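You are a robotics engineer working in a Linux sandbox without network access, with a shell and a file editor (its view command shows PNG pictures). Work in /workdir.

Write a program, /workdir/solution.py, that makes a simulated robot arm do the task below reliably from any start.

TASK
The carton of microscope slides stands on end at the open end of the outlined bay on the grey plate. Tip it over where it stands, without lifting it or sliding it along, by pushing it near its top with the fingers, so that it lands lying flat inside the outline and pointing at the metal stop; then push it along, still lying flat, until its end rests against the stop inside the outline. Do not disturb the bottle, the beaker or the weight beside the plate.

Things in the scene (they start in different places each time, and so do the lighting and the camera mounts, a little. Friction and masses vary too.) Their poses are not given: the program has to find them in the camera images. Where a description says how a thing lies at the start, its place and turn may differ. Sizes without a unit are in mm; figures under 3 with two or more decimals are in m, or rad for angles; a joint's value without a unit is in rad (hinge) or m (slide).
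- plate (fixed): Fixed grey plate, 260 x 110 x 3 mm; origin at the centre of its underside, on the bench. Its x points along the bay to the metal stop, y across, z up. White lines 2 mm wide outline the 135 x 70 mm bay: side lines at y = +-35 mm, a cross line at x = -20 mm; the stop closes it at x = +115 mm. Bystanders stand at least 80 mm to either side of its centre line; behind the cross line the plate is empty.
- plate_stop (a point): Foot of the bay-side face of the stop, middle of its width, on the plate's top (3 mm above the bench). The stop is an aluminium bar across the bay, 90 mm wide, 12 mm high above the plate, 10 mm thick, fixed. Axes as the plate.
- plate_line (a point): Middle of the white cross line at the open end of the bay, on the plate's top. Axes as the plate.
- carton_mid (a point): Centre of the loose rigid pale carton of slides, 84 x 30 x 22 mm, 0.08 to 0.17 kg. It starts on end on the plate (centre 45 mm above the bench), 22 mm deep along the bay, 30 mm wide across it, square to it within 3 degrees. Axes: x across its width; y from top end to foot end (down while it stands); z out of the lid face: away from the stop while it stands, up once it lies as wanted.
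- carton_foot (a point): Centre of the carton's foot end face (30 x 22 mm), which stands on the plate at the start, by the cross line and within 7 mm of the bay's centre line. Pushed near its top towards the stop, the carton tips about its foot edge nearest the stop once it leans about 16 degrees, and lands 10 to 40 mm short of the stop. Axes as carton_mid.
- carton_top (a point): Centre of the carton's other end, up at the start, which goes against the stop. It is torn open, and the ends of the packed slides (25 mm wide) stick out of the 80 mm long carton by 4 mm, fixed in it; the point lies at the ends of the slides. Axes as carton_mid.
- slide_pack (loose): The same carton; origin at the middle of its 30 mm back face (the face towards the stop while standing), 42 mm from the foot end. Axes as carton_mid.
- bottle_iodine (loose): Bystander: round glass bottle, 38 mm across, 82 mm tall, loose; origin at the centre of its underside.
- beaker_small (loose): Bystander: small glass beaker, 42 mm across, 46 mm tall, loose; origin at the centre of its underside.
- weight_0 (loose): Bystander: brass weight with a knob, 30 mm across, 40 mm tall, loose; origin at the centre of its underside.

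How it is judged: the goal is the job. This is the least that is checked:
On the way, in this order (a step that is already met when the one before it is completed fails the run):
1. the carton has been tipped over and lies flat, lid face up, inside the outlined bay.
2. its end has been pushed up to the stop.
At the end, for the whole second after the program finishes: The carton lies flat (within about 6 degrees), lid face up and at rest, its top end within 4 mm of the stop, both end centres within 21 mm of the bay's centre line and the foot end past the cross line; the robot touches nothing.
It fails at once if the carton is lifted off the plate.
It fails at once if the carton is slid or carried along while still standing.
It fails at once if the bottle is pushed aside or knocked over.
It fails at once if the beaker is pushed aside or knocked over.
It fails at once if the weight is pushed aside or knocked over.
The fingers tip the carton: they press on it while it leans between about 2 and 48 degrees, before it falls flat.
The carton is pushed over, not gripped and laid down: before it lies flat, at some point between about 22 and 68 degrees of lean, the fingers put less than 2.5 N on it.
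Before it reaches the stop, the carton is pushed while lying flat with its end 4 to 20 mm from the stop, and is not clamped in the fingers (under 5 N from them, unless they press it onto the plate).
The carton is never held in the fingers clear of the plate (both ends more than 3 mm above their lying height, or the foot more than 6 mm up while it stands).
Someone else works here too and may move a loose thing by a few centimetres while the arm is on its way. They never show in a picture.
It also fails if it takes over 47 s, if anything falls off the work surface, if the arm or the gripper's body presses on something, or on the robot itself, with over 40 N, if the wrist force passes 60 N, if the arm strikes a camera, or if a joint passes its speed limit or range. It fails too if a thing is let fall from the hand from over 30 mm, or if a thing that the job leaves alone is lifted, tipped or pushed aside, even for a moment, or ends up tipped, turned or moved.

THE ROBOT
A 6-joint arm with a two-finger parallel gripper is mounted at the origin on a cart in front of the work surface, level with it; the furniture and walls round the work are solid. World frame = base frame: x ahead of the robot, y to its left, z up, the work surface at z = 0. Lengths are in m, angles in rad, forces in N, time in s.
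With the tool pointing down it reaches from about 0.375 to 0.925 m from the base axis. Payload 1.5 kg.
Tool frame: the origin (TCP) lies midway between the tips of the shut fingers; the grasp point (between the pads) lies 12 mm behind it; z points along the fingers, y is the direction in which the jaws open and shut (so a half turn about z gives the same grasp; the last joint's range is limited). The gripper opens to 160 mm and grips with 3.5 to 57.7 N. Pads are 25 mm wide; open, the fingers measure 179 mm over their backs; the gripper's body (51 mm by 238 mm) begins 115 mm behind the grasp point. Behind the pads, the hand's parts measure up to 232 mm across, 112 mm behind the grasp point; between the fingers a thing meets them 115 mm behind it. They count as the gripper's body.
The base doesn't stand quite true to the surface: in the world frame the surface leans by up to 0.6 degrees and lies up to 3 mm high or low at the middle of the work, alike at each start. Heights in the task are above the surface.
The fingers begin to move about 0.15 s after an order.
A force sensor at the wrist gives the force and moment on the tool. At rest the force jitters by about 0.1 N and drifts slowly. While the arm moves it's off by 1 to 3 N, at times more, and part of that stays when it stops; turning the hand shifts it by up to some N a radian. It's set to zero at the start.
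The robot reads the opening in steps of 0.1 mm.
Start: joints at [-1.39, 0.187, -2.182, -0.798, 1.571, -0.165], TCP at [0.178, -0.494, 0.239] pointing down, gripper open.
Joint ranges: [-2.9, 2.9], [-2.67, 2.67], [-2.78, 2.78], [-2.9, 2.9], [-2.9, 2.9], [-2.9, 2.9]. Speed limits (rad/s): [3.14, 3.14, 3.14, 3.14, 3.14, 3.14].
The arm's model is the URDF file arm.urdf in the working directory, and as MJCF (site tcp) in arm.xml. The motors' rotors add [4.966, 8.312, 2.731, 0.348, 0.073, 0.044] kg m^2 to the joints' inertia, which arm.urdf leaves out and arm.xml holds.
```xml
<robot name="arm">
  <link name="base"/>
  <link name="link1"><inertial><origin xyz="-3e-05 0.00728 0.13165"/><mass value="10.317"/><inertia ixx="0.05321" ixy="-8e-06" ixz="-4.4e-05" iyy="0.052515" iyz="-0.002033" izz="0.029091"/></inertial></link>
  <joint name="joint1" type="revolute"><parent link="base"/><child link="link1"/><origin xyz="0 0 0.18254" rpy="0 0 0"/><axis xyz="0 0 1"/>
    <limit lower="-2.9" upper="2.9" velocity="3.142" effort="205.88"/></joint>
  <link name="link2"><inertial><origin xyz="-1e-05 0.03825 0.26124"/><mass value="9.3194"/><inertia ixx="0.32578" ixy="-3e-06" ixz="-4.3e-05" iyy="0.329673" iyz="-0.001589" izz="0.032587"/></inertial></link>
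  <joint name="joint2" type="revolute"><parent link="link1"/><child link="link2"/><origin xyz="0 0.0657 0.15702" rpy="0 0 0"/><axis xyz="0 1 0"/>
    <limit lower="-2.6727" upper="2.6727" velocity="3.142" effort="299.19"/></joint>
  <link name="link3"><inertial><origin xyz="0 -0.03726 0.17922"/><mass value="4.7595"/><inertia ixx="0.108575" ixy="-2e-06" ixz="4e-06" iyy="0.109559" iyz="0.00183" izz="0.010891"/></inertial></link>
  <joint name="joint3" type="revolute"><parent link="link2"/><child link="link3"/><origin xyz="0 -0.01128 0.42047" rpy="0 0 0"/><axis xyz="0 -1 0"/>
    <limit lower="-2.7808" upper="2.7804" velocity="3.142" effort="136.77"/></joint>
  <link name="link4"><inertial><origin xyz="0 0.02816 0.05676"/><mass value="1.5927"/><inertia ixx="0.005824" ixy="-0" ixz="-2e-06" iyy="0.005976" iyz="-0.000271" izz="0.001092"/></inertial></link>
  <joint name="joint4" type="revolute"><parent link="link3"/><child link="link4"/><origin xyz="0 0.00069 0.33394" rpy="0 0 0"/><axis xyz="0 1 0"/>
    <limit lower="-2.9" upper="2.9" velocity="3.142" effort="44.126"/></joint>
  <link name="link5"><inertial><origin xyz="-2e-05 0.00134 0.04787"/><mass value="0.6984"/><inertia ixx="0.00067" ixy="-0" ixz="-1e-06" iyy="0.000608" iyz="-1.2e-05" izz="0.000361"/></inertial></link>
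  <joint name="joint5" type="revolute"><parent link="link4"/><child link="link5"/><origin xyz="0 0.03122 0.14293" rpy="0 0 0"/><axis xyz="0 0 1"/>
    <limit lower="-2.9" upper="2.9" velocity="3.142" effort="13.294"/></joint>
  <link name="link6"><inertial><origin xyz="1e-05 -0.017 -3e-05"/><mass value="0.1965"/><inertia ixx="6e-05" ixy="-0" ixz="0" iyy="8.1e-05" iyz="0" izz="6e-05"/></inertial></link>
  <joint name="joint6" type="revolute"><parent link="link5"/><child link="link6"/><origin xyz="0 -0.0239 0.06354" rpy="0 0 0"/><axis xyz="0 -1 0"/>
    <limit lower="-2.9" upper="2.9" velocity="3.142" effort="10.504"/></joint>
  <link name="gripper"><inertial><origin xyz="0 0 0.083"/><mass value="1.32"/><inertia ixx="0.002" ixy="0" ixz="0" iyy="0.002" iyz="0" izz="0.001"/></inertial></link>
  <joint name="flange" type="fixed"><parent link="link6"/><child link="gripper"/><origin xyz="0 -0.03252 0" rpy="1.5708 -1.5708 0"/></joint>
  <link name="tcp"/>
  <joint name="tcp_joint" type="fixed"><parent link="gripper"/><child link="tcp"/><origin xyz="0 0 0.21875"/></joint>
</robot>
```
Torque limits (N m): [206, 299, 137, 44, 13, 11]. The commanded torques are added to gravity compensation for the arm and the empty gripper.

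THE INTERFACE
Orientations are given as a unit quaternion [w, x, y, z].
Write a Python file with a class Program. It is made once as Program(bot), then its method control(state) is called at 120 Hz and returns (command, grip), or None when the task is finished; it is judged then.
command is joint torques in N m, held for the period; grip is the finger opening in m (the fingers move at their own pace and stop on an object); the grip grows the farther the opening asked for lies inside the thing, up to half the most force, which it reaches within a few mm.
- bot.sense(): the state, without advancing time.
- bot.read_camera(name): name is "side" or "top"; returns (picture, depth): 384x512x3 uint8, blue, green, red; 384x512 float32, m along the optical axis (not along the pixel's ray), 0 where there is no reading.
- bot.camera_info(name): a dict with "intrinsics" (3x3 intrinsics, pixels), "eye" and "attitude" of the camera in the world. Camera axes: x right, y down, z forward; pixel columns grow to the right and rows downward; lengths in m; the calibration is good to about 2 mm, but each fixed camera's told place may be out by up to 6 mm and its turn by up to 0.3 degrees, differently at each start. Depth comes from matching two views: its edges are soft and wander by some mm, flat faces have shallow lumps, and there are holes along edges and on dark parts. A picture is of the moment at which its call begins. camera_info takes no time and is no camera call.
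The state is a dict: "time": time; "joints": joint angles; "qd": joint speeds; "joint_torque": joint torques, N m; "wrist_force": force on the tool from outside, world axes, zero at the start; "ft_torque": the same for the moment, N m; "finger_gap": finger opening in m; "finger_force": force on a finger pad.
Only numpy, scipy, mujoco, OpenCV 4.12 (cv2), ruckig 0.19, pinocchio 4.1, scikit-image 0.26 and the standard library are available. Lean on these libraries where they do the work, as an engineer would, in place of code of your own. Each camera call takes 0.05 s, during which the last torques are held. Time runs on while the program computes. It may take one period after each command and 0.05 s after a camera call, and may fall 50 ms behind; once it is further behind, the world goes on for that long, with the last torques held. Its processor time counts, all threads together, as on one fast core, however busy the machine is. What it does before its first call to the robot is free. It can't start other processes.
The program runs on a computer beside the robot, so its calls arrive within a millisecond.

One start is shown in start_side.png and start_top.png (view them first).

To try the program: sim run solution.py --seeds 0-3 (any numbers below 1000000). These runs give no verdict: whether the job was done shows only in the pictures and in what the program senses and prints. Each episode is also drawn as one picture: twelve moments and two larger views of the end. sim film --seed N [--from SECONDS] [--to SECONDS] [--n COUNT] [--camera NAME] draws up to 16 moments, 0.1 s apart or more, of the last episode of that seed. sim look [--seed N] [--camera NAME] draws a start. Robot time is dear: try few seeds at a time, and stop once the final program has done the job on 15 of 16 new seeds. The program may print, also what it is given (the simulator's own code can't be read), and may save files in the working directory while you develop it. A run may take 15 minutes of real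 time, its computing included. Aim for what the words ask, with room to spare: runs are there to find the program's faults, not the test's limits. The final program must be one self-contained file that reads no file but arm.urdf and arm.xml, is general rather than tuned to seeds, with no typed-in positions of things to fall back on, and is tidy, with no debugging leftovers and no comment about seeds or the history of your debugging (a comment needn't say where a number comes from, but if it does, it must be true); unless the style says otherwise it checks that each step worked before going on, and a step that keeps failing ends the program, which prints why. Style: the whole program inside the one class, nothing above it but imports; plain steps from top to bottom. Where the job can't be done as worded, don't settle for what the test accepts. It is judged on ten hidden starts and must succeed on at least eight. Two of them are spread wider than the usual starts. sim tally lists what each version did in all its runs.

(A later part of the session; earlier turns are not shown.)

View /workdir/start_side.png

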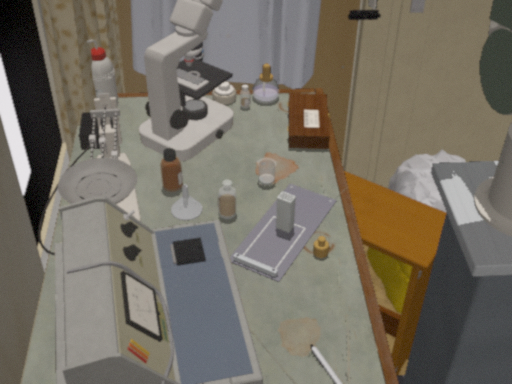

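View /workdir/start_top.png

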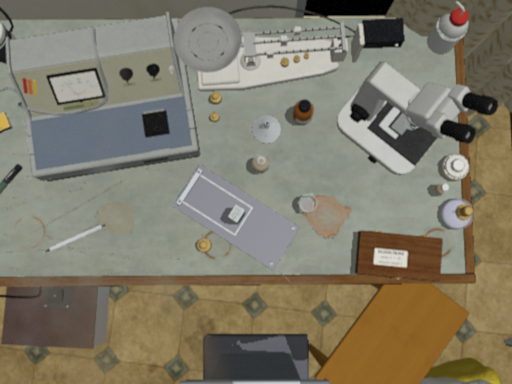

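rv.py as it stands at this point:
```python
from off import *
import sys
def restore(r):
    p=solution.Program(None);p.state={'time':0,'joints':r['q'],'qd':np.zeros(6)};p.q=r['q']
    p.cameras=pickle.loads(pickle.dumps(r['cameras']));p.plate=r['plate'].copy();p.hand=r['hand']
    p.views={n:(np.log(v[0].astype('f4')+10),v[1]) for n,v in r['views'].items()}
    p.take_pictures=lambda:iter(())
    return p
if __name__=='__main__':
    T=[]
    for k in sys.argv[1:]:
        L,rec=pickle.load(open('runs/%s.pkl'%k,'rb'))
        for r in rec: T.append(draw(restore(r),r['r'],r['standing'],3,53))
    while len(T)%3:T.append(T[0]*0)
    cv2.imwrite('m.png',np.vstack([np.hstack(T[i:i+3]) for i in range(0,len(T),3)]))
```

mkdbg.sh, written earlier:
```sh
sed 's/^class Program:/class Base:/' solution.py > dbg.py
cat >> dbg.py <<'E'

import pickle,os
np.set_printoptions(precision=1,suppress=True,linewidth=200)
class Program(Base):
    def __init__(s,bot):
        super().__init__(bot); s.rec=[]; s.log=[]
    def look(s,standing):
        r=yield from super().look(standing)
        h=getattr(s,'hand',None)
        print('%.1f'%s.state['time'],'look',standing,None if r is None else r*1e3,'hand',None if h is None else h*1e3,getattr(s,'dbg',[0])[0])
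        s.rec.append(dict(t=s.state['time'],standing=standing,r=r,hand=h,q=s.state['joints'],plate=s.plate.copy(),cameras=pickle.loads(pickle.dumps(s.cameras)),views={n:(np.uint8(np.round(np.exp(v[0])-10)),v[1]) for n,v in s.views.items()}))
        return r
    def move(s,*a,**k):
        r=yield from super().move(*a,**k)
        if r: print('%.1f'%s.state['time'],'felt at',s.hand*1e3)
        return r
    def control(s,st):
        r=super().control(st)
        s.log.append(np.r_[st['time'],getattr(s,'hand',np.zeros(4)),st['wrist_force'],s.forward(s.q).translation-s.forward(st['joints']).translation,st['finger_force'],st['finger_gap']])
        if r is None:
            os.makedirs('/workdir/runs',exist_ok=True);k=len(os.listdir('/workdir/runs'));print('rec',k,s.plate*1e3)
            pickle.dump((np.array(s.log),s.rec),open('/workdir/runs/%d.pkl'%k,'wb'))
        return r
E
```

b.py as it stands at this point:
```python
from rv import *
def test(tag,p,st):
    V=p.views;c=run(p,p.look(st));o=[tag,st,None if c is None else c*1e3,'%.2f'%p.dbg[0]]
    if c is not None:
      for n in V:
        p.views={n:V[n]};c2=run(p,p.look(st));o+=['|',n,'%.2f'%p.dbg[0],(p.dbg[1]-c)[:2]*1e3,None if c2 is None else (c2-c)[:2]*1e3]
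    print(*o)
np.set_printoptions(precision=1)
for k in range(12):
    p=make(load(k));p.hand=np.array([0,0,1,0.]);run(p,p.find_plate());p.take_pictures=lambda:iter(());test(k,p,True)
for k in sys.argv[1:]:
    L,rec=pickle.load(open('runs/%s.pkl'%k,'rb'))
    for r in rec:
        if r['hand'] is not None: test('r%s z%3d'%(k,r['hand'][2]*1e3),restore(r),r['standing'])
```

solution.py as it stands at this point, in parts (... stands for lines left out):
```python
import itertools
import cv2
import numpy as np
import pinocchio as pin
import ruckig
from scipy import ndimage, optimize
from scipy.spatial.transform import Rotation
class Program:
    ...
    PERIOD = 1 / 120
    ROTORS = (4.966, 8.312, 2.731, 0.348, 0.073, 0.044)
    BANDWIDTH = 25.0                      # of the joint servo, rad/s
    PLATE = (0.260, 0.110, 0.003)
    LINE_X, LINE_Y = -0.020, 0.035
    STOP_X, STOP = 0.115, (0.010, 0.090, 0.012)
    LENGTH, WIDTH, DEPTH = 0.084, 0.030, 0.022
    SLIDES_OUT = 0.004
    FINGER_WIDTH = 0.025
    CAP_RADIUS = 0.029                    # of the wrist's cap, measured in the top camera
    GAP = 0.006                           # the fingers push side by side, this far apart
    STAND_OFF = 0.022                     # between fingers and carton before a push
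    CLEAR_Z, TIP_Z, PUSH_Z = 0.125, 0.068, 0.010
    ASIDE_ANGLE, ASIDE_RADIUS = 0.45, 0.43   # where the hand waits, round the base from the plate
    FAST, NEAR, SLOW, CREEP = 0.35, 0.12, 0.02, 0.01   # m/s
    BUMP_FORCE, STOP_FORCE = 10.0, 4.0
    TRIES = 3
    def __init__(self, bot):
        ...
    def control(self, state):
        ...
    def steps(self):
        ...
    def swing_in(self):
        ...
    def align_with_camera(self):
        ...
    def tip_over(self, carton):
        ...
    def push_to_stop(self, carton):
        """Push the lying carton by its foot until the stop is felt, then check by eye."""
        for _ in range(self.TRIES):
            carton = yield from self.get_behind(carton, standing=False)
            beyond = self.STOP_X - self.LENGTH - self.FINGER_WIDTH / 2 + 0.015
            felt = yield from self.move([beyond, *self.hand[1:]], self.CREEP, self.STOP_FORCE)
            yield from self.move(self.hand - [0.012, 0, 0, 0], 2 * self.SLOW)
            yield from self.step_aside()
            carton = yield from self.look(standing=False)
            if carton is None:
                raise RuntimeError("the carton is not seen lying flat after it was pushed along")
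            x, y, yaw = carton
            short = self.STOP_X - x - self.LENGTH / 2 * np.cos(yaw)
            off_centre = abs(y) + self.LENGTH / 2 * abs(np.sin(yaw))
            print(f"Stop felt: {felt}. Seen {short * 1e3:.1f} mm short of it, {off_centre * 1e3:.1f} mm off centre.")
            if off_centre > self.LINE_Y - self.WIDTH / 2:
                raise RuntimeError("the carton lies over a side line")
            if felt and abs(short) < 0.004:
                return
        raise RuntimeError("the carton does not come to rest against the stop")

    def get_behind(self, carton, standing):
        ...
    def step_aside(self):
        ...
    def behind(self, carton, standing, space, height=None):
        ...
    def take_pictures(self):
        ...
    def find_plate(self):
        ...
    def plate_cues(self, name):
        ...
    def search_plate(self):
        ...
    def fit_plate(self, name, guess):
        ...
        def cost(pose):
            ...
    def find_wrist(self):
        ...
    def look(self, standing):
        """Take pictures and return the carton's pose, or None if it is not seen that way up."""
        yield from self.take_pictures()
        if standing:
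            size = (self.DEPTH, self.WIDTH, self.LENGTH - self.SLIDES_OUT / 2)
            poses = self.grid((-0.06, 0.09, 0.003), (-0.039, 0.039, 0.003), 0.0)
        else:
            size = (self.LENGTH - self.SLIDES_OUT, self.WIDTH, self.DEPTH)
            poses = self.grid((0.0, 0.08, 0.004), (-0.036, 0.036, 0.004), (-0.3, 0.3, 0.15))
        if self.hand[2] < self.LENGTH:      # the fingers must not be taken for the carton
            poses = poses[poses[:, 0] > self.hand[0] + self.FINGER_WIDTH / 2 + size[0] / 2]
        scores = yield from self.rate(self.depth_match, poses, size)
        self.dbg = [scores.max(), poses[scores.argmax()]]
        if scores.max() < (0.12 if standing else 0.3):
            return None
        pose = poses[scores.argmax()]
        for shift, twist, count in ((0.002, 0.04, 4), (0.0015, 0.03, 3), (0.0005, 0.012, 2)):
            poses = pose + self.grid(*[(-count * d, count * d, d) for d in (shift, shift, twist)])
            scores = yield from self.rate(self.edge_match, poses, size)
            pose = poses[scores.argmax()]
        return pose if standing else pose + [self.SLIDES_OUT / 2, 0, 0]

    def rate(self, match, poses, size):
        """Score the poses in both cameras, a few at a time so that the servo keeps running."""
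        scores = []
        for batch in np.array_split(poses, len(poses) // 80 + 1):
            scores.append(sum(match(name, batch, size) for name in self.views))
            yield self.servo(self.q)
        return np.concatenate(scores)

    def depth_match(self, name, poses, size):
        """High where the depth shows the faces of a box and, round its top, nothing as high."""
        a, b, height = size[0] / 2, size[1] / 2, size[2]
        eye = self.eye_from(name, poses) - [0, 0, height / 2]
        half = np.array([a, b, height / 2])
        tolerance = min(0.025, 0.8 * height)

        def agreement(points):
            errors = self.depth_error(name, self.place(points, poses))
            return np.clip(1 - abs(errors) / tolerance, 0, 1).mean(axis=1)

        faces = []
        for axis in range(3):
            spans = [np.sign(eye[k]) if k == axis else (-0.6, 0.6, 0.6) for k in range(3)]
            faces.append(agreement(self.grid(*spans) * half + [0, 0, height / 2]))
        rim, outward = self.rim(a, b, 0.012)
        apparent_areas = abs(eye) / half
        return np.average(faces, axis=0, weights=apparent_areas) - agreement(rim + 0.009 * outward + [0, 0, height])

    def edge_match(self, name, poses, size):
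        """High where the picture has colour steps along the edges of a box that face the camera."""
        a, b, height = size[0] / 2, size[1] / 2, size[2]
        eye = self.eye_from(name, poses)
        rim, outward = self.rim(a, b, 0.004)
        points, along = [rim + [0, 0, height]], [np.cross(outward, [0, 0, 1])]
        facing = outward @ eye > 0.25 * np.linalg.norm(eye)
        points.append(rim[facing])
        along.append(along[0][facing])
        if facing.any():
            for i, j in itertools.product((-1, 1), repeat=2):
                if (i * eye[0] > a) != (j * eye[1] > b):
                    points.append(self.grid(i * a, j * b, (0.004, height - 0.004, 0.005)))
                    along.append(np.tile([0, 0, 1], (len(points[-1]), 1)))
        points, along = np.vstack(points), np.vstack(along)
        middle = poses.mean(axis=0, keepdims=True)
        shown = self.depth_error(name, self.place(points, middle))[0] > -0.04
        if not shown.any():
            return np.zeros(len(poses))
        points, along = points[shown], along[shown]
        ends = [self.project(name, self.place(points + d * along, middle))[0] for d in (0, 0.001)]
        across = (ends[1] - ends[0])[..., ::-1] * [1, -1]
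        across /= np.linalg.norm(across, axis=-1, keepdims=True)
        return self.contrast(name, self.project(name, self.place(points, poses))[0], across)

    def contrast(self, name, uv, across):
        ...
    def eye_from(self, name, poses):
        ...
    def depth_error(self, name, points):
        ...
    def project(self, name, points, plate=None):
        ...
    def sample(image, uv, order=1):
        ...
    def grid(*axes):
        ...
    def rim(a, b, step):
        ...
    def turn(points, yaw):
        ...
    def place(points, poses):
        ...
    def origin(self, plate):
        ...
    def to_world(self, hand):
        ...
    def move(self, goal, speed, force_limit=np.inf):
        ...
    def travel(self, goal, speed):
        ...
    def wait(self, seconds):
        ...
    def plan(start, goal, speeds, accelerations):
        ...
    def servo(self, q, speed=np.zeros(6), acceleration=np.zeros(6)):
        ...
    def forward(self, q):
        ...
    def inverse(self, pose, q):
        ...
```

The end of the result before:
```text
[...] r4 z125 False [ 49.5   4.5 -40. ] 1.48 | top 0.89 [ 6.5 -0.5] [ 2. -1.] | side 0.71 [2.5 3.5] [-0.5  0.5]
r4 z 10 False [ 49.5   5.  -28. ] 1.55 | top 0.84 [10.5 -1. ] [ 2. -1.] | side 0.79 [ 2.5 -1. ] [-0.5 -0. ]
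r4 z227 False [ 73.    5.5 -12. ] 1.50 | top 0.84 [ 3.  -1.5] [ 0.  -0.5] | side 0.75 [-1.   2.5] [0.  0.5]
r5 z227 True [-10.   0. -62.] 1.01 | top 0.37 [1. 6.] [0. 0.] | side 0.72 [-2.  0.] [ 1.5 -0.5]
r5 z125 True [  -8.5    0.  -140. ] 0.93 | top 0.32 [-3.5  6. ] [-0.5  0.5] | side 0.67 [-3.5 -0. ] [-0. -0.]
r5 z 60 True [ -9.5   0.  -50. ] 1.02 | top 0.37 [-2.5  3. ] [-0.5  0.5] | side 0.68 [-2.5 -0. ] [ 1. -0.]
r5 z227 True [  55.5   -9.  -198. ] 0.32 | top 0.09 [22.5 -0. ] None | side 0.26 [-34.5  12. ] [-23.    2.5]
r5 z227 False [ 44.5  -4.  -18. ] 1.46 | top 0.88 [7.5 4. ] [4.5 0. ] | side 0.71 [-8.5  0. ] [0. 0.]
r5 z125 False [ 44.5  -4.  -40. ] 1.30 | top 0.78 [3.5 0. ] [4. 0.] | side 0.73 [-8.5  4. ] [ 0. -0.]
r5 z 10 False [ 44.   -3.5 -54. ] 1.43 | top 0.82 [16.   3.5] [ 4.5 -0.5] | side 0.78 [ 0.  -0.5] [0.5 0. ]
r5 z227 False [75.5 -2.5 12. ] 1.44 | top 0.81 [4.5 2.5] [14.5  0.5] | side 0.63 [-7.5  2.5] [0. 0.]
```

```bash
cd /workdir; python - <<'E'
s=open('solution.py').read()
def rep(a,b):
    global s
    assert s.count(a)==1,a
    s=s.replace(a,b)
i=s.index("        scores = yield from self.rate(self.depth_match");j=s.index("    def depth_match")
s=s[:i]+'''        scores = yield from self.rate(poses, size, with_edges=False)
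        self.dbg = [scores.max(), poses[scores.argmax()]]
        if scores.max() < 0.45:
            return None
        for spans in (((-0.014, 0.014, 0.002), (-0.009, 0.009, 0.0015), (-0.12, 0.12, 0.04)),
                      ((-0.002, 0.002, 0.0005), (-0.0015, 0.0015, 0.0005), (-0.045, 0.045, 0.015))):
            poses = poses[scores.argmax()] + self.grid(*spans)
            scores = yield from self.rate(poses, size, with_edges=True)
        pose = poses[scores.argmax()]
        return pose if standing else pose + [self.SLIDES_OUT / 2, 0, 0]

    def rate(self, poses, size, with_edges):
        """Score poses of a box in both cameras, a few at a time so that the servo keeps running."""
        edges = {name: self.visible_edges(name, poses, size) for name in self.views if with_edges}
        scores = []
        for batch in np.array_split(poses, len(poses) // 80 + 1):
            score = sum(self.depth_match(name, batch, size) for name in self.views)
            for name, (points, across) in edges.items():
                if len(points):
                    uv = self.project(name, self.place(points, batch))[0]
                    score = score + self.EDGE_WEIGHT * self.contrast(name, uv, across)
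            scores.append(score)
            yield self.servo(self.q)
        return np.concatenate(scores)

'''+s[j:]
rep('''    def edge_match(self, name, poses, size):
        """High where the picture has colour steps along the edges of a box that face the camera."""''','''    def visible_edges(self, name, poses, size):
        """Points on the edges of a box that the camera sees, and the directions across them in its picture."""''')
rep('''        if not shown.any():
            return np.zeros(len(poses))
''','')
rep('''        across /= np.linalg.norm(across, axis=-1, keepdims=True)
        return self.contrast(name, self.project(name, self.place(points, poses))[0], across)
''','''        return points, across / np.linalg.norm(across, axis=-1, keepdims=True)
''')
rep("    TRIES = 3","    EDGE_WEIGHT = 0.05                    # of one point on an edge, against the depth's score\n    TRIES = 3")
open('solution.py','w').write(s)
E
python b.py 0 1 2 3 4 5
```

```text
0 True [3. 5. 0.] 0.91 | top 0.47 [-6.  4.] [0.  0.5] | side 0.64 [-6. -5.] [0. 0.]
1 True [-9.5  0.  -5. ] 0.93 | top 0.36 [6.5 6. ] None | side 0.62 [-2.5  3. ] [ 0.5 -1. ]
2 True [-2.  4. 15.] 0.95 | top 0.47 [2. 5.] [ 0.  -0.5] | side 0.58 [-4. -4.] [0.5 0.5]
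3 True [-10.   0. -10.] 0.98 | top 0.34 [1. 6.] None | side 0.65 [-2.  3.] [0.5 0. ]
4 True [ -3.   6. -40.] 0.87 | top 0.49 [-3. -3.] [-0.  0.] | side 0.47 [-6.  6.] [ 0.5 -0.5]
5 True [-11.   -0.5 -85. ] 0.92 | top 0.44 [-4.   0.5] None | side 0.50 [-1.   0.5] [1. 0.]
6 True [  6.   2. -65.] 0.97 | top 0.50 [0. 4.] [0.  0.5] | side 0.56 [-9.  1.] [-0.   0.5]
7 True [-6.5  5.  50. ] 1.11 | top 0.44 [ 0.5 -2. ] None | side 0.67 [ 0.5 -2. ] [2. 0.]
8 True [ -4.5  -1.  -10. ] 0.93 | top 0.35 [-1.5 -2. ] None | side 0.60 [-4.5  1. ] [0. 0.]
9 True [  2.   5. -40.] 1.16 | top 0.66 [1. 4.] [-1.  1.] | side 0.60 [-8.  4.] [ 0.5 -1.5]
10 True [-3. -4. 65.] 1.11 | top 0.57 [0. 1.] [-0.5  0. ] | side 0.66 [-9. -5.] [ 0.5 -0. ]
11 True [ -9.5   6.  -90. ] 1.05 | top 0.38 [3.5 3. ] None | side 0.67 [0.5 3. ] [0. 0.]
r0 z125 True [-9. -1.  0.] 0.61 | top 0.05 [ 30. -26.] None | side 0.61 [-3. -2.] [0. 0.]
r0 z 60 True [-9. -1.  0.] 0.68 | top 0.07 [27.  4.] None | side 0.68 [-3. -2.] [0. 0.]
r0 z125 True [ -9.5   0.  -25. ] 0.89 | top 0.35 [0.5 9. ] None | side 0.58 [0.5 0. ] [ 0.5 -0.5]
r0 z125 True [-9. -1. 80.] 0.66 | top 0.10 [51.  1.] None | side 0.66 [0. 1.] [0. 0.]
r0 z 60 True [-9.5 -0.5  5. ] 0.65 | top 0.12 [  0.5 -38.5] None | side 0.65 [ 0.5 -2.5] [ 0. -0.]
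r1 z125 True [ 3.5  6.  15. ] 0.85 | top 0.34 [5.5 0. ] None | side 0.58 [-3.5 -9. ] [-1.5 -1.5]
r1 z 60 True [ 2.5  5.5 15. ] 0.82 | top 0.42 [6.5 0.5] None | side 0.60 [-2.5 -5.5] [-0.  -0.5]
r1 z125 True None 0.38
r1 z125 False [53.5  5.5 10. ] 1.48 | top 0.82 [-1.5  2.5] [3.5 0.5] | side 0.74 [-5.5 -5.5] [ 0.  -0.5]
r1 z125 False [53.5  5.5 15. ] 1.50 | top 0.77 [ 6.5 -1.5] [7.5 0.5] | side 0.73 [ 6.5 -1.5] [-0.5  0. ]
r1 z 10 False [52.5  5.5 15. ] 1.49 | top 0.78 [-4.5  2.5] [ 7. -0.] | side 0.74 [ 3.5 -1.5] [0. 0.]
r1 z125 False [72.   4.5  0. ] 1.38 | top 0.73 [4.  3.5] [0. 1.] | side 0.67 [ 4.  -4.5] [ 0.5 -0.5]
r2 z227 True [-2.  4. 15.] 0.92 | top 0.42 [-1.  2.] None | side 0.62 [-1. -4.] [0.5 0.5]
r2 z125 True [ -1.5   4.  -35. ] 0.76 | top 0.26 [10.5  5. ] None | side 0.63 [-1.5 -4. ] [-3.5 -1. ]
r2 z 60 True [-2.  4. 35.] 0.78 | top 0.27 [8. 8.] None | side 0.56 [-1. -4.] [1.  0.5]
r2 z227 True None 0.38
r2 z227 False [ 51.    1.5 -30. ] 1.44 | top 0.82 [ 1.  -1.5] [ 2.  -2.5] | side 0.74 [-3.   2.5] [0.  0.5]
r2 z125 False [ 50.5   1.5 -55. ] 1.28 | top 0.70 [13.5 -1.5] [18.5 -0.5] | side 0.76 [-6.5 -1.5] [0. 0.]
r2 z 10 False [ 52.    1.5 -55. ] 1.48 | top 0.85 [12.  -5.5] [5.5 0. ] | side 0.83 [-4.   2.5] [-1.   0.5]
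r2 z227 False [73.  3. 15.] 1.37 | top 0.72 [-1. -3.] [ 1. -1.] | side 0.73 [7. 1.] [-1. -0.]
r3 z227 True [ -9.   -0.5 -10. ] 0.96 | top 0.39 [0.  3.5] None | side 0.59 [0.  0.5] [ 0.5 -0.5]
r3 z125 True [-9.  -0.5 70. ] 0.61 | top 0.05 [ 24.  -32.5] None | side 0.61 [0.  0.5] [0. 0.]
r3 z227 True [-9.  -0.5  0. ] 0.94 | top 0.39 [-6.   6.5] None | side 0.58 [-3.   0.5] [ 0.5 -0.5]
r3 z227 True None 0.31
r3 z227 False [45.5  0.5 15. ] 1.42 | top 0.84 [-1.5 -0.5] [1.5 1. ] | side 0.66 [-1.5 -0.5] [-1.  0.]
r3 z125 False [ 47.5  -3.  135. ] 1.00 | top 0.43 [ 4.5 -1. ] None | side 0.80 [-7.5  3. ] [-4.   3.5]
r3 z 10 False [ 49.   -8.5 380. ] 1.10 | top 0.51 [11.   4.5] [-0.  0.] | side 0.77 [-5.   8.5] [-4.5  8.5]
r3 z227 False [72.5 -0.5  0. ] 1.49 | top 0.78 [-8.5  0.5] [1.  1.5] | side 0.75 [3.5 0.5] [-0.5 -0.5]
r4 z227 True [-3.  6.  5.] 1.01 | top 0.53 [-3. -3.] [-0.5 -0. ] | side 0.58 [-3.  3.] [0. 0.]
r4 z125 True [ -2.5   6.  -55. ] 0.92 | top 0.45 [-3.5  0. ] [-1.  0.] | side 0.48 [-3.5  6. ] [1. 0.]
r4 z 60 True [-3.  6.  0.] 0.84 | top 0.41 [-3. -3.] None | side 0.49 [-9.  3.] [1.5 0. ]
r4 z227 True None 0.32
r4 z227 False [ 50.    4.5 -40. ] 1.40 | top 0.84 [6.  3.5] [ 1.  -0.5] | side 0.61 [ 2.  -4.5] [-1.  1.]
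r4 z125 False [ 49.5   4.5 -15. ] 1.48 | top 0.89 [ 6.5 -0.5] [ 4.5 -0.5] | side 0.71 [2.5 3.5] [-1.  1.]
r4 z 10 False [ 51.    4.5 -15. ] 1.55 | top 0.84 [ 9.  -0.5] [ 2. -1.] | side 0.79 [ 1.  -0.5] [-1.5 -0. ]
r4 z227 False [ 73.    5.5 -30. ] 1.50 | top 0.84 [ 3.  -1.5] [ 0.  -0.5] | side 0.75 [-1.   2.5] [0. 1.]
r5 z227 True [-10.   0. -25.] 1.01 | top 0.37 [1. 6.] None | side 0.72 [-2.  0.] [ 1.  -0.5]
r5 z125 True [ -9.5   0.  -40. ] 0.93 | top 0.32 [-2.5  6. ] None | side 0.67 [-2.5 -0. ] [ 0.5 -0. ]
r5 z 60 True [-10.5   0.  -15. ] 1.02 | top 0.37 [-1.5  3. ] None | side 0.68 [-1.5 -0. ] [ 1. -0.]
r5 z227 True None 0.32
r5 z227 False [ 44.   -3.5 -30. ] 1.46 | top 0.88 [8.  3.5] [ 5. -0.] | side 0.71 [-8.  -0.5] [ 0.  -0.5]
r5 z125 False [ 46.  -4. -40.] 1.30 | top 0.78 [2. 0.] [2.  1.5] | side 0.73 [-10.   4.] [-1.5  2.5]
r5 z 10 False [ 44.5  -2.  -60. ] 1.43 | top 0.82 [15.5  2. ] [ 4. -2.] | side 0.78 [-0.5 -2. ] [ 0.5 -2. ]
r5 z227 False [75.5 -2.5  0. ] 1.44 | top 0.81 [4.5 2.5] [0. 0.] | side 0.63 [-7.5  2.5] [ 0.  -0.5]
```

```bash
cd /workdir; python - <<'E'
s=open('solution.py').read()
def rep(a,b):
    global s
    assert s.count(a)==1,a
    s=s.replace(a,b)
rep("(-0.3, 0.3, 0.15)","(-0.15, 0.15, 0.15)")
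rep("""            if felt and abs(short) < 0.004:
                return
""","""            if felt and -0.006 < short < 0.004:
                return
            if self.state["time"] > self.LAST_RETRY:
                break
""")
rep("    TRIES = 3","    TRIES = 3\n    LAST_RETRY = 34.0                     # s; a later second push would not end in time")
open('solution.py','w').write(s)
E
sh mkdbg.sh; sim run dbg.py --seeds 5-11 | grep -v drawn
```

```text
seed 5: ran (31.0 s, 0.12 s of it while the program computed)
  peaks (forces smoothed over 0.04 s; joint_speed as a share of its limit): {'wrist_N': 4.86, 'joint_speed': 0.38}
  printed:
    wrist [ -1.    2.  316.6] 0.83
    5.5 look True [-10.5  -0.5 -40. ] hand [-237.5   68.7  227.7    0. ] 1.0424462792725981
    7.0 look True None hand [-56.    0.4 125.  -20. ] 0.42444236399952306
    The carton is not seen where it was; looking again with the hand out of the way.
    8.7 look True [-10.5  -0.5   0. ] hand [-237.5   68.7  227.7    0. ] 0.9416456876115306
    16.8 look True None hand [-237.5   68.7  227.7    0. ] 0.4174316136257261
    17.4 look False [43.  -0.5 15. ] hand [-237.5   68.7  227.7    0. ] 1.4946314726475443
    19.1 look False [ 47.5  -0.5 -15. ] hand [-33.5  -0.8 125.    0. ] 1.2087012889896829
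    21.0 look False [ 43.   -0.5 -15. ] hand [-33.5  -0.8  10.    0. ] 1.278281728503213
    26.4 felt at [19.2 -0.8 10.   0. ]
    29.7 look False [74.5 -1.   0. ] hand [-237.5   68.7  227.7    0. ] 1.4598834333820105
    Stop felt: True. Seen -1.5 mm short of it, 1.0 mm off centre.
    Done after 29.7 s: the carton lies against the stop.
    rec 8 [ 545.1   81.7 1288. ]
seed 6: ran (26.93 s, 0.11 s of it while the program computed)
  peaks (forces smoothed over 0.04 s; joint_speed as a share of its limit): {'wrist_N': 4.08, 'joint_speed': 0.38}
  printed:
    wrist [ -1.5   0.5 314.7] 0.73
    5.1 look True [  6.   3. -55.] hand [-201.3   62.   227.7    0. ] 1.1364895611040189
    6.7 look True [  6.    2.5 -40. ] hand [-39.5   4.3 125.  -27.5] 0.7249860050872168
    8.1 look True [  6.5   2.5 -10. ] hand [-39.5   4.3  60.9 -27.5] 0.9067064619940888
    14.2 look True None hand [-201.3   62.   227.7    0. ] 0.38048009154870077
    14.8 look False [ 58.    1.5 -30. ] hand [-201.3   62.   227.7    0. ] 1.571375755668683
    16.5 look False [ 56.5   1.5 -30. ] hand [-18.5   2.1 125.    0. ] 1.306900788317984
    18.3 look False [ 58.    1.5 -30. ] hand [-18.5   2.1  10.    0. ] 1.4003900573813879
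    22.4 felt at [21.   2.1 10.   0. ]
    25.6 look False [ 73.5   2.  -15. ] hand [-201.3   62.   227.7    0. ] 1.4561565933565337
    Stop felt: True. Seen -0.5 mm short of it, 2.6 mm off centre.
    Done after 25.6 s: the carton lies against the stop.
    rec 6 [ 484.7   10.2 1409.9]
seed 7: ran (28.68 s, 0.12 s of it while the program computed)
  peaks (forces smoothed over 0.04 s; joint_speed as a share of its limit): {'wrist_N': 4.06, 'joint_speed': 0.38}
  printed:
    wrist [ -0.5   1.  317.1] 0.81
    5.6 look True [-6.5  5.  50. ] hand [-238.2   35.4  227.7    0. ] 0.8620098085071017
    7.3 look True [-4.  5. 55.] hand [-52.    3.9 125.   25. ] 0.547752159938575
    8.7 look True [ -5.5   5.  135. ] hand [-52.    3.9  60.9  25. ] 0.6860646956746519
    14.9 look True None hand [-238.2   35.4  227.7    0. ] 0.39502274763518097
    15.5 look False [46.  6. 55.] hand [-238.2   35.4  227.7    0. ] 1.5339094278893024
    17.2 look False [47.   6.5 15. ] hand [-30.5   4.8 125.    0. ] 1.20941834121464
    19.1 look False [46.5  6.  15. ] hand [-30.5   4.8  10.    0. ] 1.1950486093787287
    24.1 felt at [18.2  4.8 10.   0. ]
    27.4 look False [72.   4.5 15. ] hand [-238.2   35.4  227.7    0. ] 1.3322415663847582
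    Stop felt: True. Seen 1.0 mm short of it, 5.1 mm off centre.
    Done after 27.4 s: the carton lies against the stop.
    rec 9 [ 531.6   95.1 1214.1]
seed 8: ran (28.26 s, 0.12 s of it while the program computed)
  peaks (forces smoothed over 0.04 s; joint_speed as a share of its limit): {'wrist_N': 3.59, 'joint_speed': 0.38}
  printed:
    wrist [ -2.    0.  314.1] 0.84
    5.4 look True [ -4.5  -1.  -40. ] hand [-213.    18.6  227.7    0. ] 0.8857858284539888
    7.0 look True [-5. -1. 10.] hand [-50.   -0.1 125.  -20. ] 0.9509115273246593
    8.5 look True [-4.  -0.5 70. ] hand [-50.   -0.1  60.9 -20. ] 1.1089259024363525
    14.5 look True None hand [-213.    18.6  227.7    0. ] 0.3503660421018541
    15.2 look False [47.5 -1.   0. ] hand [-213.    18.6  227.7    0. ] 1.3884862742559925
    16.9 look False [ 50.5  -1.5 -15. ] hand [-29.  -1. 125.   0.] 1.4673875323071544
    18.7 look False [ 47.5  -1.  -15. ] hand [-29.  -1.  10.   0.] 1.3912335826587905
    23.7 felt at [20. -1. 10.  0.]
    27.0 look False [75. -1.  0.] hand [-213.    18.6  227.7    0. ] 1.4881960298407404
    Stop felt: True. Seen -2.0 mm short of it, 1.0 mm off centre.
    Done after 27.0 s: the carton lies against the stop.
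    rec 7 [ 491.6    2.6 1153.7]
seed 9: ran (27.58 s, 0.11 s of it while the program computed)
  peaks (forces smoothed over 0.04 s; joint_speed as a share of its limit): {'wrist_N': 4.11, 'joint_speed': 0.35}
  printed:
    wrist [ -0.5  -8.5 312.4] 0.84
    5.1 look True [ 1.5  5.  10. ] hand [-118.4  222.8  227.7    0. ] 1.1605335315278782
    6.9 look True [4.  3.5 5. ] hand [-44.    4.8 125.    5. ] 0.6395866076847324
    8.3 look True [  2.   4. -90.] hand [-44.    4.8  60.9   5. ] 0.6315919590655831
    14.4 look True None hand [-118.4  222.8  227.7    0. ] 0.3453440483959283
    15.0 look False [54.5  6.5 40. ] hand [-118.4  222.8  227.7    0. ] 1.3173051290816278
    16.8 look False [55.   6.5 15. ] hand [-22.    5.7 125.    0. ] 0.986597995334687
    18.6 look False [59.   7.5 65. ] hand [-22.    5.7  10.    0. ] 1.185163684383236
    23.0 felt at [21.   5.7 10.   0. ]
    26.3 look False [73.  5.  0.] hand [-118.4  222.8  227.7    0. ] 1.490854201283757
    Stop felt: True. Seen 0.0 mm short of it, 5.0 mm off centre.
    Done after 26.3 s: the carton lies against the stop.
    rec 11 [ 548.4    2.5 1926.3]
seed 10: ran (28.15 s, 0.11 s of it while the program computed)
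  peaks (forces smoothed over 0.04 s; joint_speed as a share of its limit): {'wrist_N': 4.24, 'joint_speed': 0.38}
  printed:
    wrist [  1.5   1.  310.9] 0.78
    5.5 look True [-2.5 -3.5 80. ] hand [-242.    71.3  227.7    0. ] 1.1180156901487446
    7.3 look True [-3.5 -4.5 35. ] hand [-48.   -4.9 125.   30. ] 0.7299375853240717
    8.7 look True [-4.  -4.5 25. ] hand [-48.   -4.9  60.9  30. ] 0.787550280985693
    14.9 look True None hand [-242.    71.3  227.7    0. ] 0.4037118180543474
    15.5 look False [52.5 -2.5 15. ] hand [-242.    71.3  227.7    0. ] 1.3808998370241299
    17.3 look False [ 56.5  -4.5 110. ] hand [-24.   -2.8 125.    0. ] 1.1385000214643366
    19.1 look False [ 54.   -4.5 110. ] hand [-24.   -2.8  10.    0. ] 1.1026814454250948
    23.5 felt at [18.8 -2.8 10.   0. ]
    26.9 look False [73.  -4.5  0. ] hand [-242.    71.3  227.7    0. ] 1.3664552962981529
    Stop felt: True. Seen -0.0 mm short of it, 4.5 mm off centre.
    Done after 26.9 s: the carton lies against the stop.
    rec 10 [ 556.7   -7.9 1110.4]
seed 11: ran (28.54 s, 0.11 s of it while the program computed)
  peaks (forces smoothed over 0.04 s; joint_speed as a share of its limit): {'wrist_N': 4.72, 'joint_speed': 0.38}
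  printed:
    wrist [ -5.    5.5 318.7] 0.78
    5.5 look True [-10.   6. -45.] hand [-207.3  -41.3  227.7    0. ] 1.052937286658397
    7.2 look True [-10.   6. -80.] hand [-55.5   7.  125.  -22.5] 0.8417747452591883
    8.6 look True [ -8.   6. -25.] hand [-55.5   7.   60.9 -22.5] 0.868889988805488
    14.6 look True None hand [-207.3  -41.3  227.7    0. ] 0.36414224426275443
    15.2 look False [ 45.   4. -25.] hand [-207.3  -41.3  227.7    0. ] 1.3492881609952103
    16.9 look False [ 44.5   4.  -30. ] hand [-31.5   4.5 125.    0. ] 1.2890346537869708
    18.7 look False [ 44.5   4.5 -30. ] hand [-31.5   4.5  10.    0. ] 1.3137843058561574
    24.0 felt at [19.7  4.5 10.   0. ]
    27.2 look False [73.5  5.5  0. ] hand [-207.3  -41.3  227.7    0. ] 1.3771481246995276
    Stop felt: True. Seen -0.5 mm short of it, 5.5 mm off centre.
    Done after 27.2 s: the carton lies against the stop.
    rec 12 [492.   33.  955.7]
7 run
```

```bash
cd /workdir; python - <<'E'
s=open('solution.py').read()
def rep(a,b):
    global s
    assert s.count(a)==1,a
    s=s.replace(a,b)
rep("""            spans = [np.sign(eye[k]) if k == axis else (-0.6, 0.6, 0.6) for k in range(3)]
""","""            spans = [(-0.6, 0.6, 0.6), (-0.6, 0.6, 0.6), (0.0, 0.7, 0.35)]
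            spans[axis] = np.sign(eye[axis])
""")
rep("shows the faces of a box and,","shows the upper half of a box and,")
rep("scores.max() < 0.45","scores.max() < 0.35")
open('solution.py','w').write(s)
E
python - <<'E'
from rv import *
np.set_printoptions(precision=1)
O={};T=[]
for k,seed in zip((3,2,5,4,8,6,9,7,11,10,12),range(1,12)):
    L,rec=pickle.load(open('runs/%s.pkl'%k,'rb'));ref=None
    for r in rec:
        p=restore(r);c=run(p,p.look(r['standing']));clear=r['hand'][2]>.2
        up=L[(L[:,0]<r['t'])&(L[:,3]<.08)&(L[:,3]>.07)&(L[:,1]>0)].shape[0]==0
        if clear and c is not None: ref=c
        O.setdefault((r['standing'],'isup' if up else 'islying','clear' if clear else 'close'),[]).append((p.dbg[0],0 if c is None else np.linalg.norm((c-ref)[:2])*1e3))
        if r is rec[-1]: print(k,c*1e3)
    a=load(seed)['top'][0][0];b=rec[-1]['views']['top'][0];T.append(np.hstack([a[110:280,160:350],b[110:280,160:350]]))
for k,v in O.items(): v=np.array(v);print(k,'%.2f %.2f'%(v[:,0].min(),v[:,0].max()),np.sort(v[:,1])[-4:])
T.append(T[0]*0);cv2.imwrite('m.png',cv2.resize(np.vstack([np.hstack(T[i:i+3]) for i in range(0,12,3)]),None,fx=1.6,fy=1.6))
E
sim film --seed 11 --from 10 --to 12.2 --n 12
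```

View /workdir/m.png

```text
3 [72.5 -0.5  0. ]
2 [73.  3. 15.]
5 [75.5 -2.5  0. ]
4 [ 73.    5.5 -30. ]
8 [74.5 -1.   0. ]
6 [ 73.5   2.  -15. ]
9 [72.   4.5 15. ]
7 [75. -1.  0.]
11 [73.5  5.   0. ]
10 [73.  -4.5  0. ]
12 [73.5  5.5  0. ]
(True, 'isup', 'clear') 0.73 1.09 [0. 0. 0. 0.]
(True, 'isup', 'close') 0.45 1.03 [1.1 1.6 1.8 2.9]
(True, 'islying', 'clear') 0.02 0.08 [0. 0. 0. 0.]
(False, 'islying', 'clear') 1.28 1.59 [0. 0. 0. 0.]
(False, 'islying', 'close') 0.92 1.57 [3.  4.5 4.5 4.6]
picture: /workdir/pics/part_1_11.png
```

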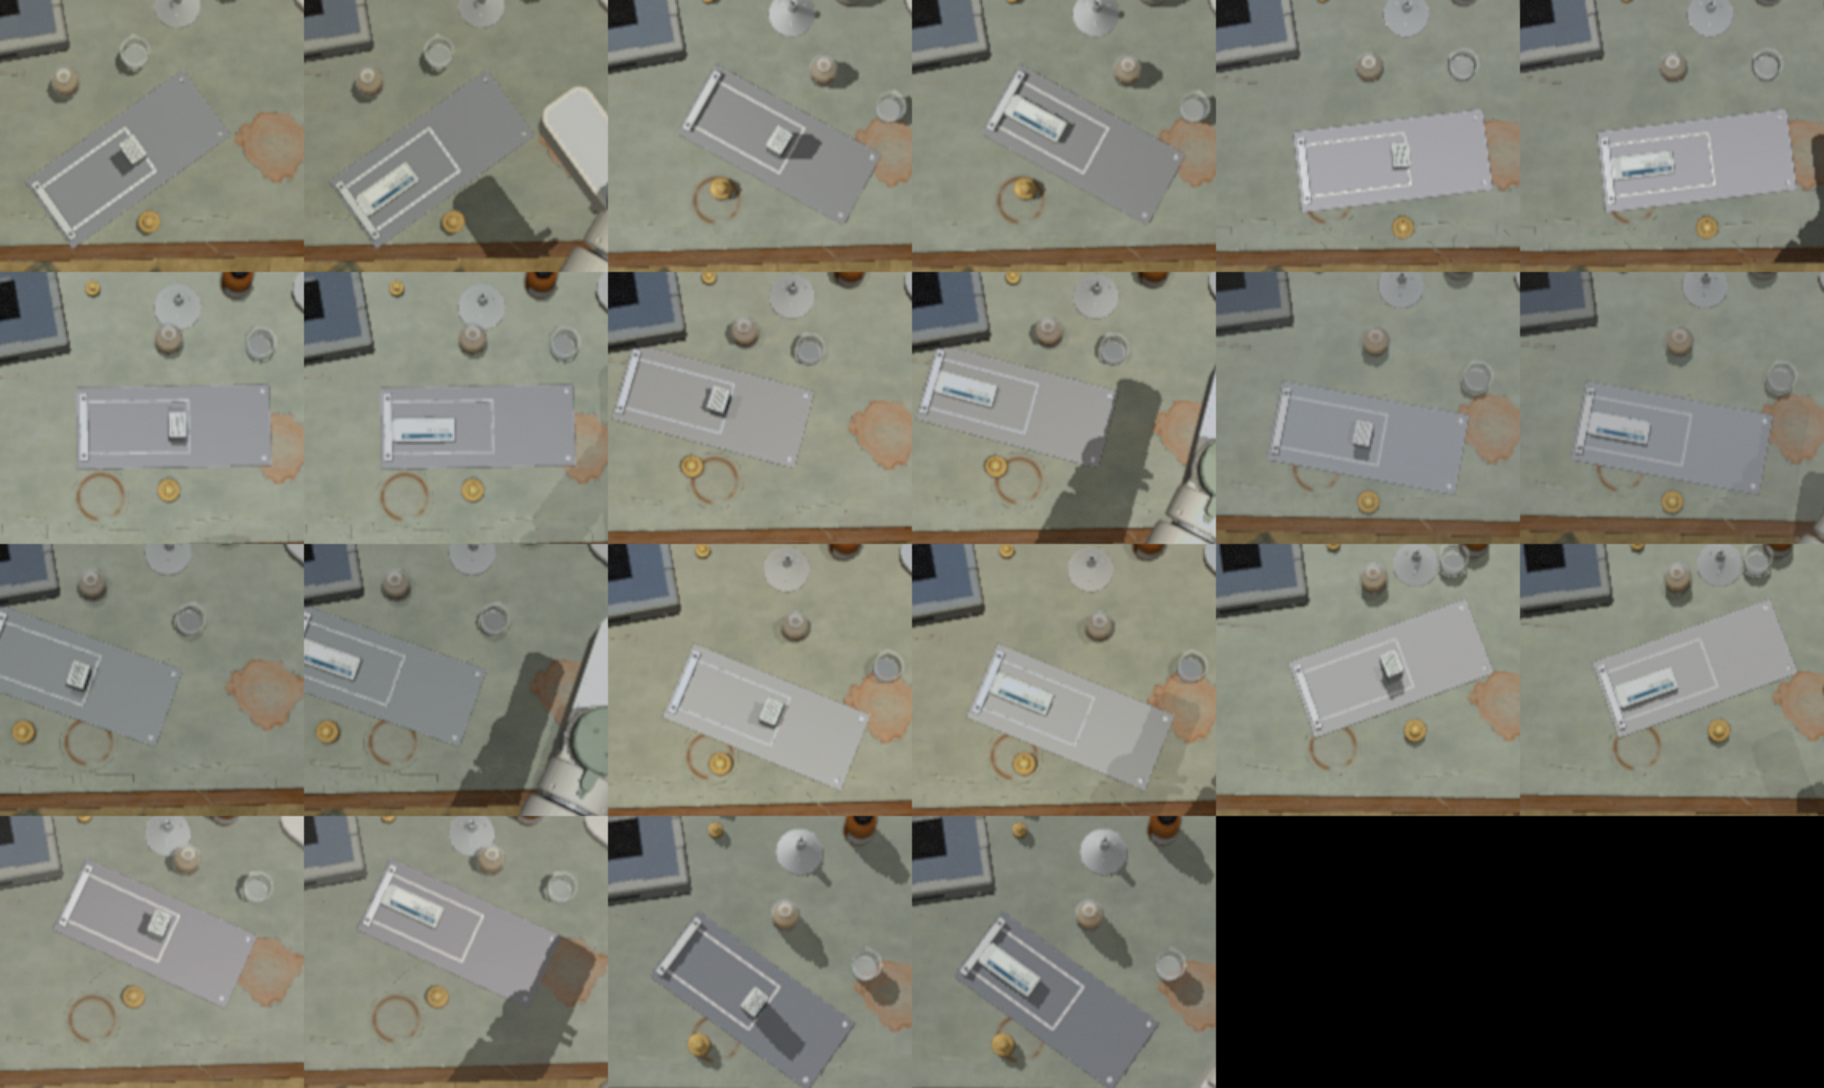

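View /workdir/pics/part_1_11.png

```bash
cd /workdir; python - <<'E'
from rv import *
np.set_printoptions(precision=2)
for k in (12,8,9):
    L,rec=pickle.load(open('runs/%s.pkl'%k,'rb'));c=rec[0]['r']
    M=L[(L[:,3]<.076)&(L[:,3]>.061)&(L[:,0]>8.7)&(L[:,0]<16)][:380:12]
    print(k,[(round((r[1]+.0235-c[0])*1e3),round(r[11],2)) for r in M.tolist()])
E
```

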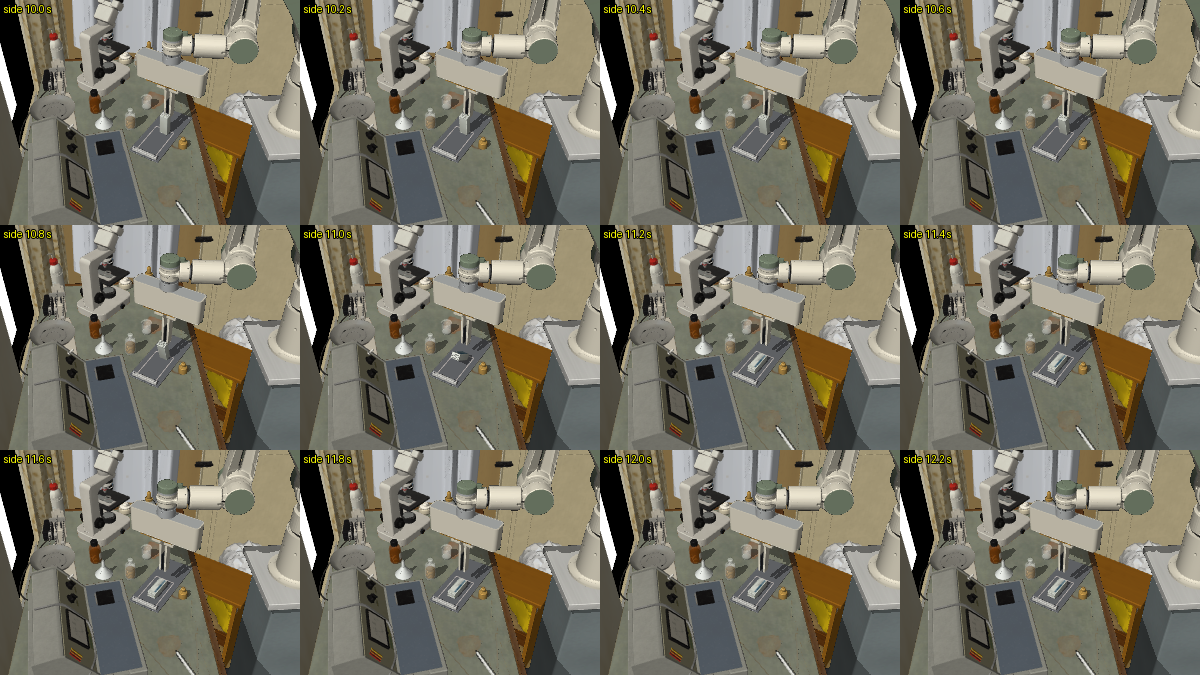

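```text
12 [(-21, 0.0), (-20, 0.0), (-18, 0.0), (-16, 0.0), (-14, 0.0), (-12, 0.0), (-10, 0.0), (-8, 0.0), (-6, 0.0), (-4, 0.0), (-2, 0.0), (0, 0.0), (2, 0.13), (4, 0.15), (6, 0.14), (8, 0.11), (10, 0.09), (12, 0.05), (14, 0.02), (16, 0.01), (18, 0.0), (20, 0.0), (22, 0.0), (24, 0.0), (26, 0.0), (28, 0.0), (30, 0.0), (32, 0.0), (34, 0.0), (36, 0.0), (38, 0.0), (40, 0.0)]
8 [(-22, 0.0), (-22, 0.0), (-22, 0.0), (-20, 0.0), (-18, 0.0), (-16, 0.0), (-14, 0.0), (-12, 0.0), (-10, 0.0), (-8, 0.0), (-6, 0.0), (-4, 0.0), (-2, 0.06), (0, 0.08), (2, 0.11), (4, 0.11), (6, 0.1), (8, 0.07), (10, 0.05), (12, 0.02), (14, 0.01), (16, 0.0), (18, 0.0), (20, 0.0), (22, 0.0), (24, 0.0), (26, 0.0), (28, 0.0), (30, 0.0), (32, 0.0), (34, 0.0), (36, 0.0)]
9 [(-21, 0.0), (-20, 0.0), (-18, 0.0), (-16, 0.0), (-14, 0.0), (-12, 0.0), (-10, 0.0), (-8, 0.0), (-6, 0.0), (-4, 0.0), (-2, 0.06), (0, 0.11), (2, 0.09), (4, 0.08), (6, 0.07), (8, 0.04), (10, 0.02), (12, 0.01), (14, 0.0), (16, 0.0), (18, 0.0), (20, 0.0), (22, 0.0), (24, 0.0), (26, 0.0), (28, 0.0), (30, 0.0), (32, 0.0), (34, 0.0), (36, 0.0), (38, 0.0), (40, 0.0)]
```

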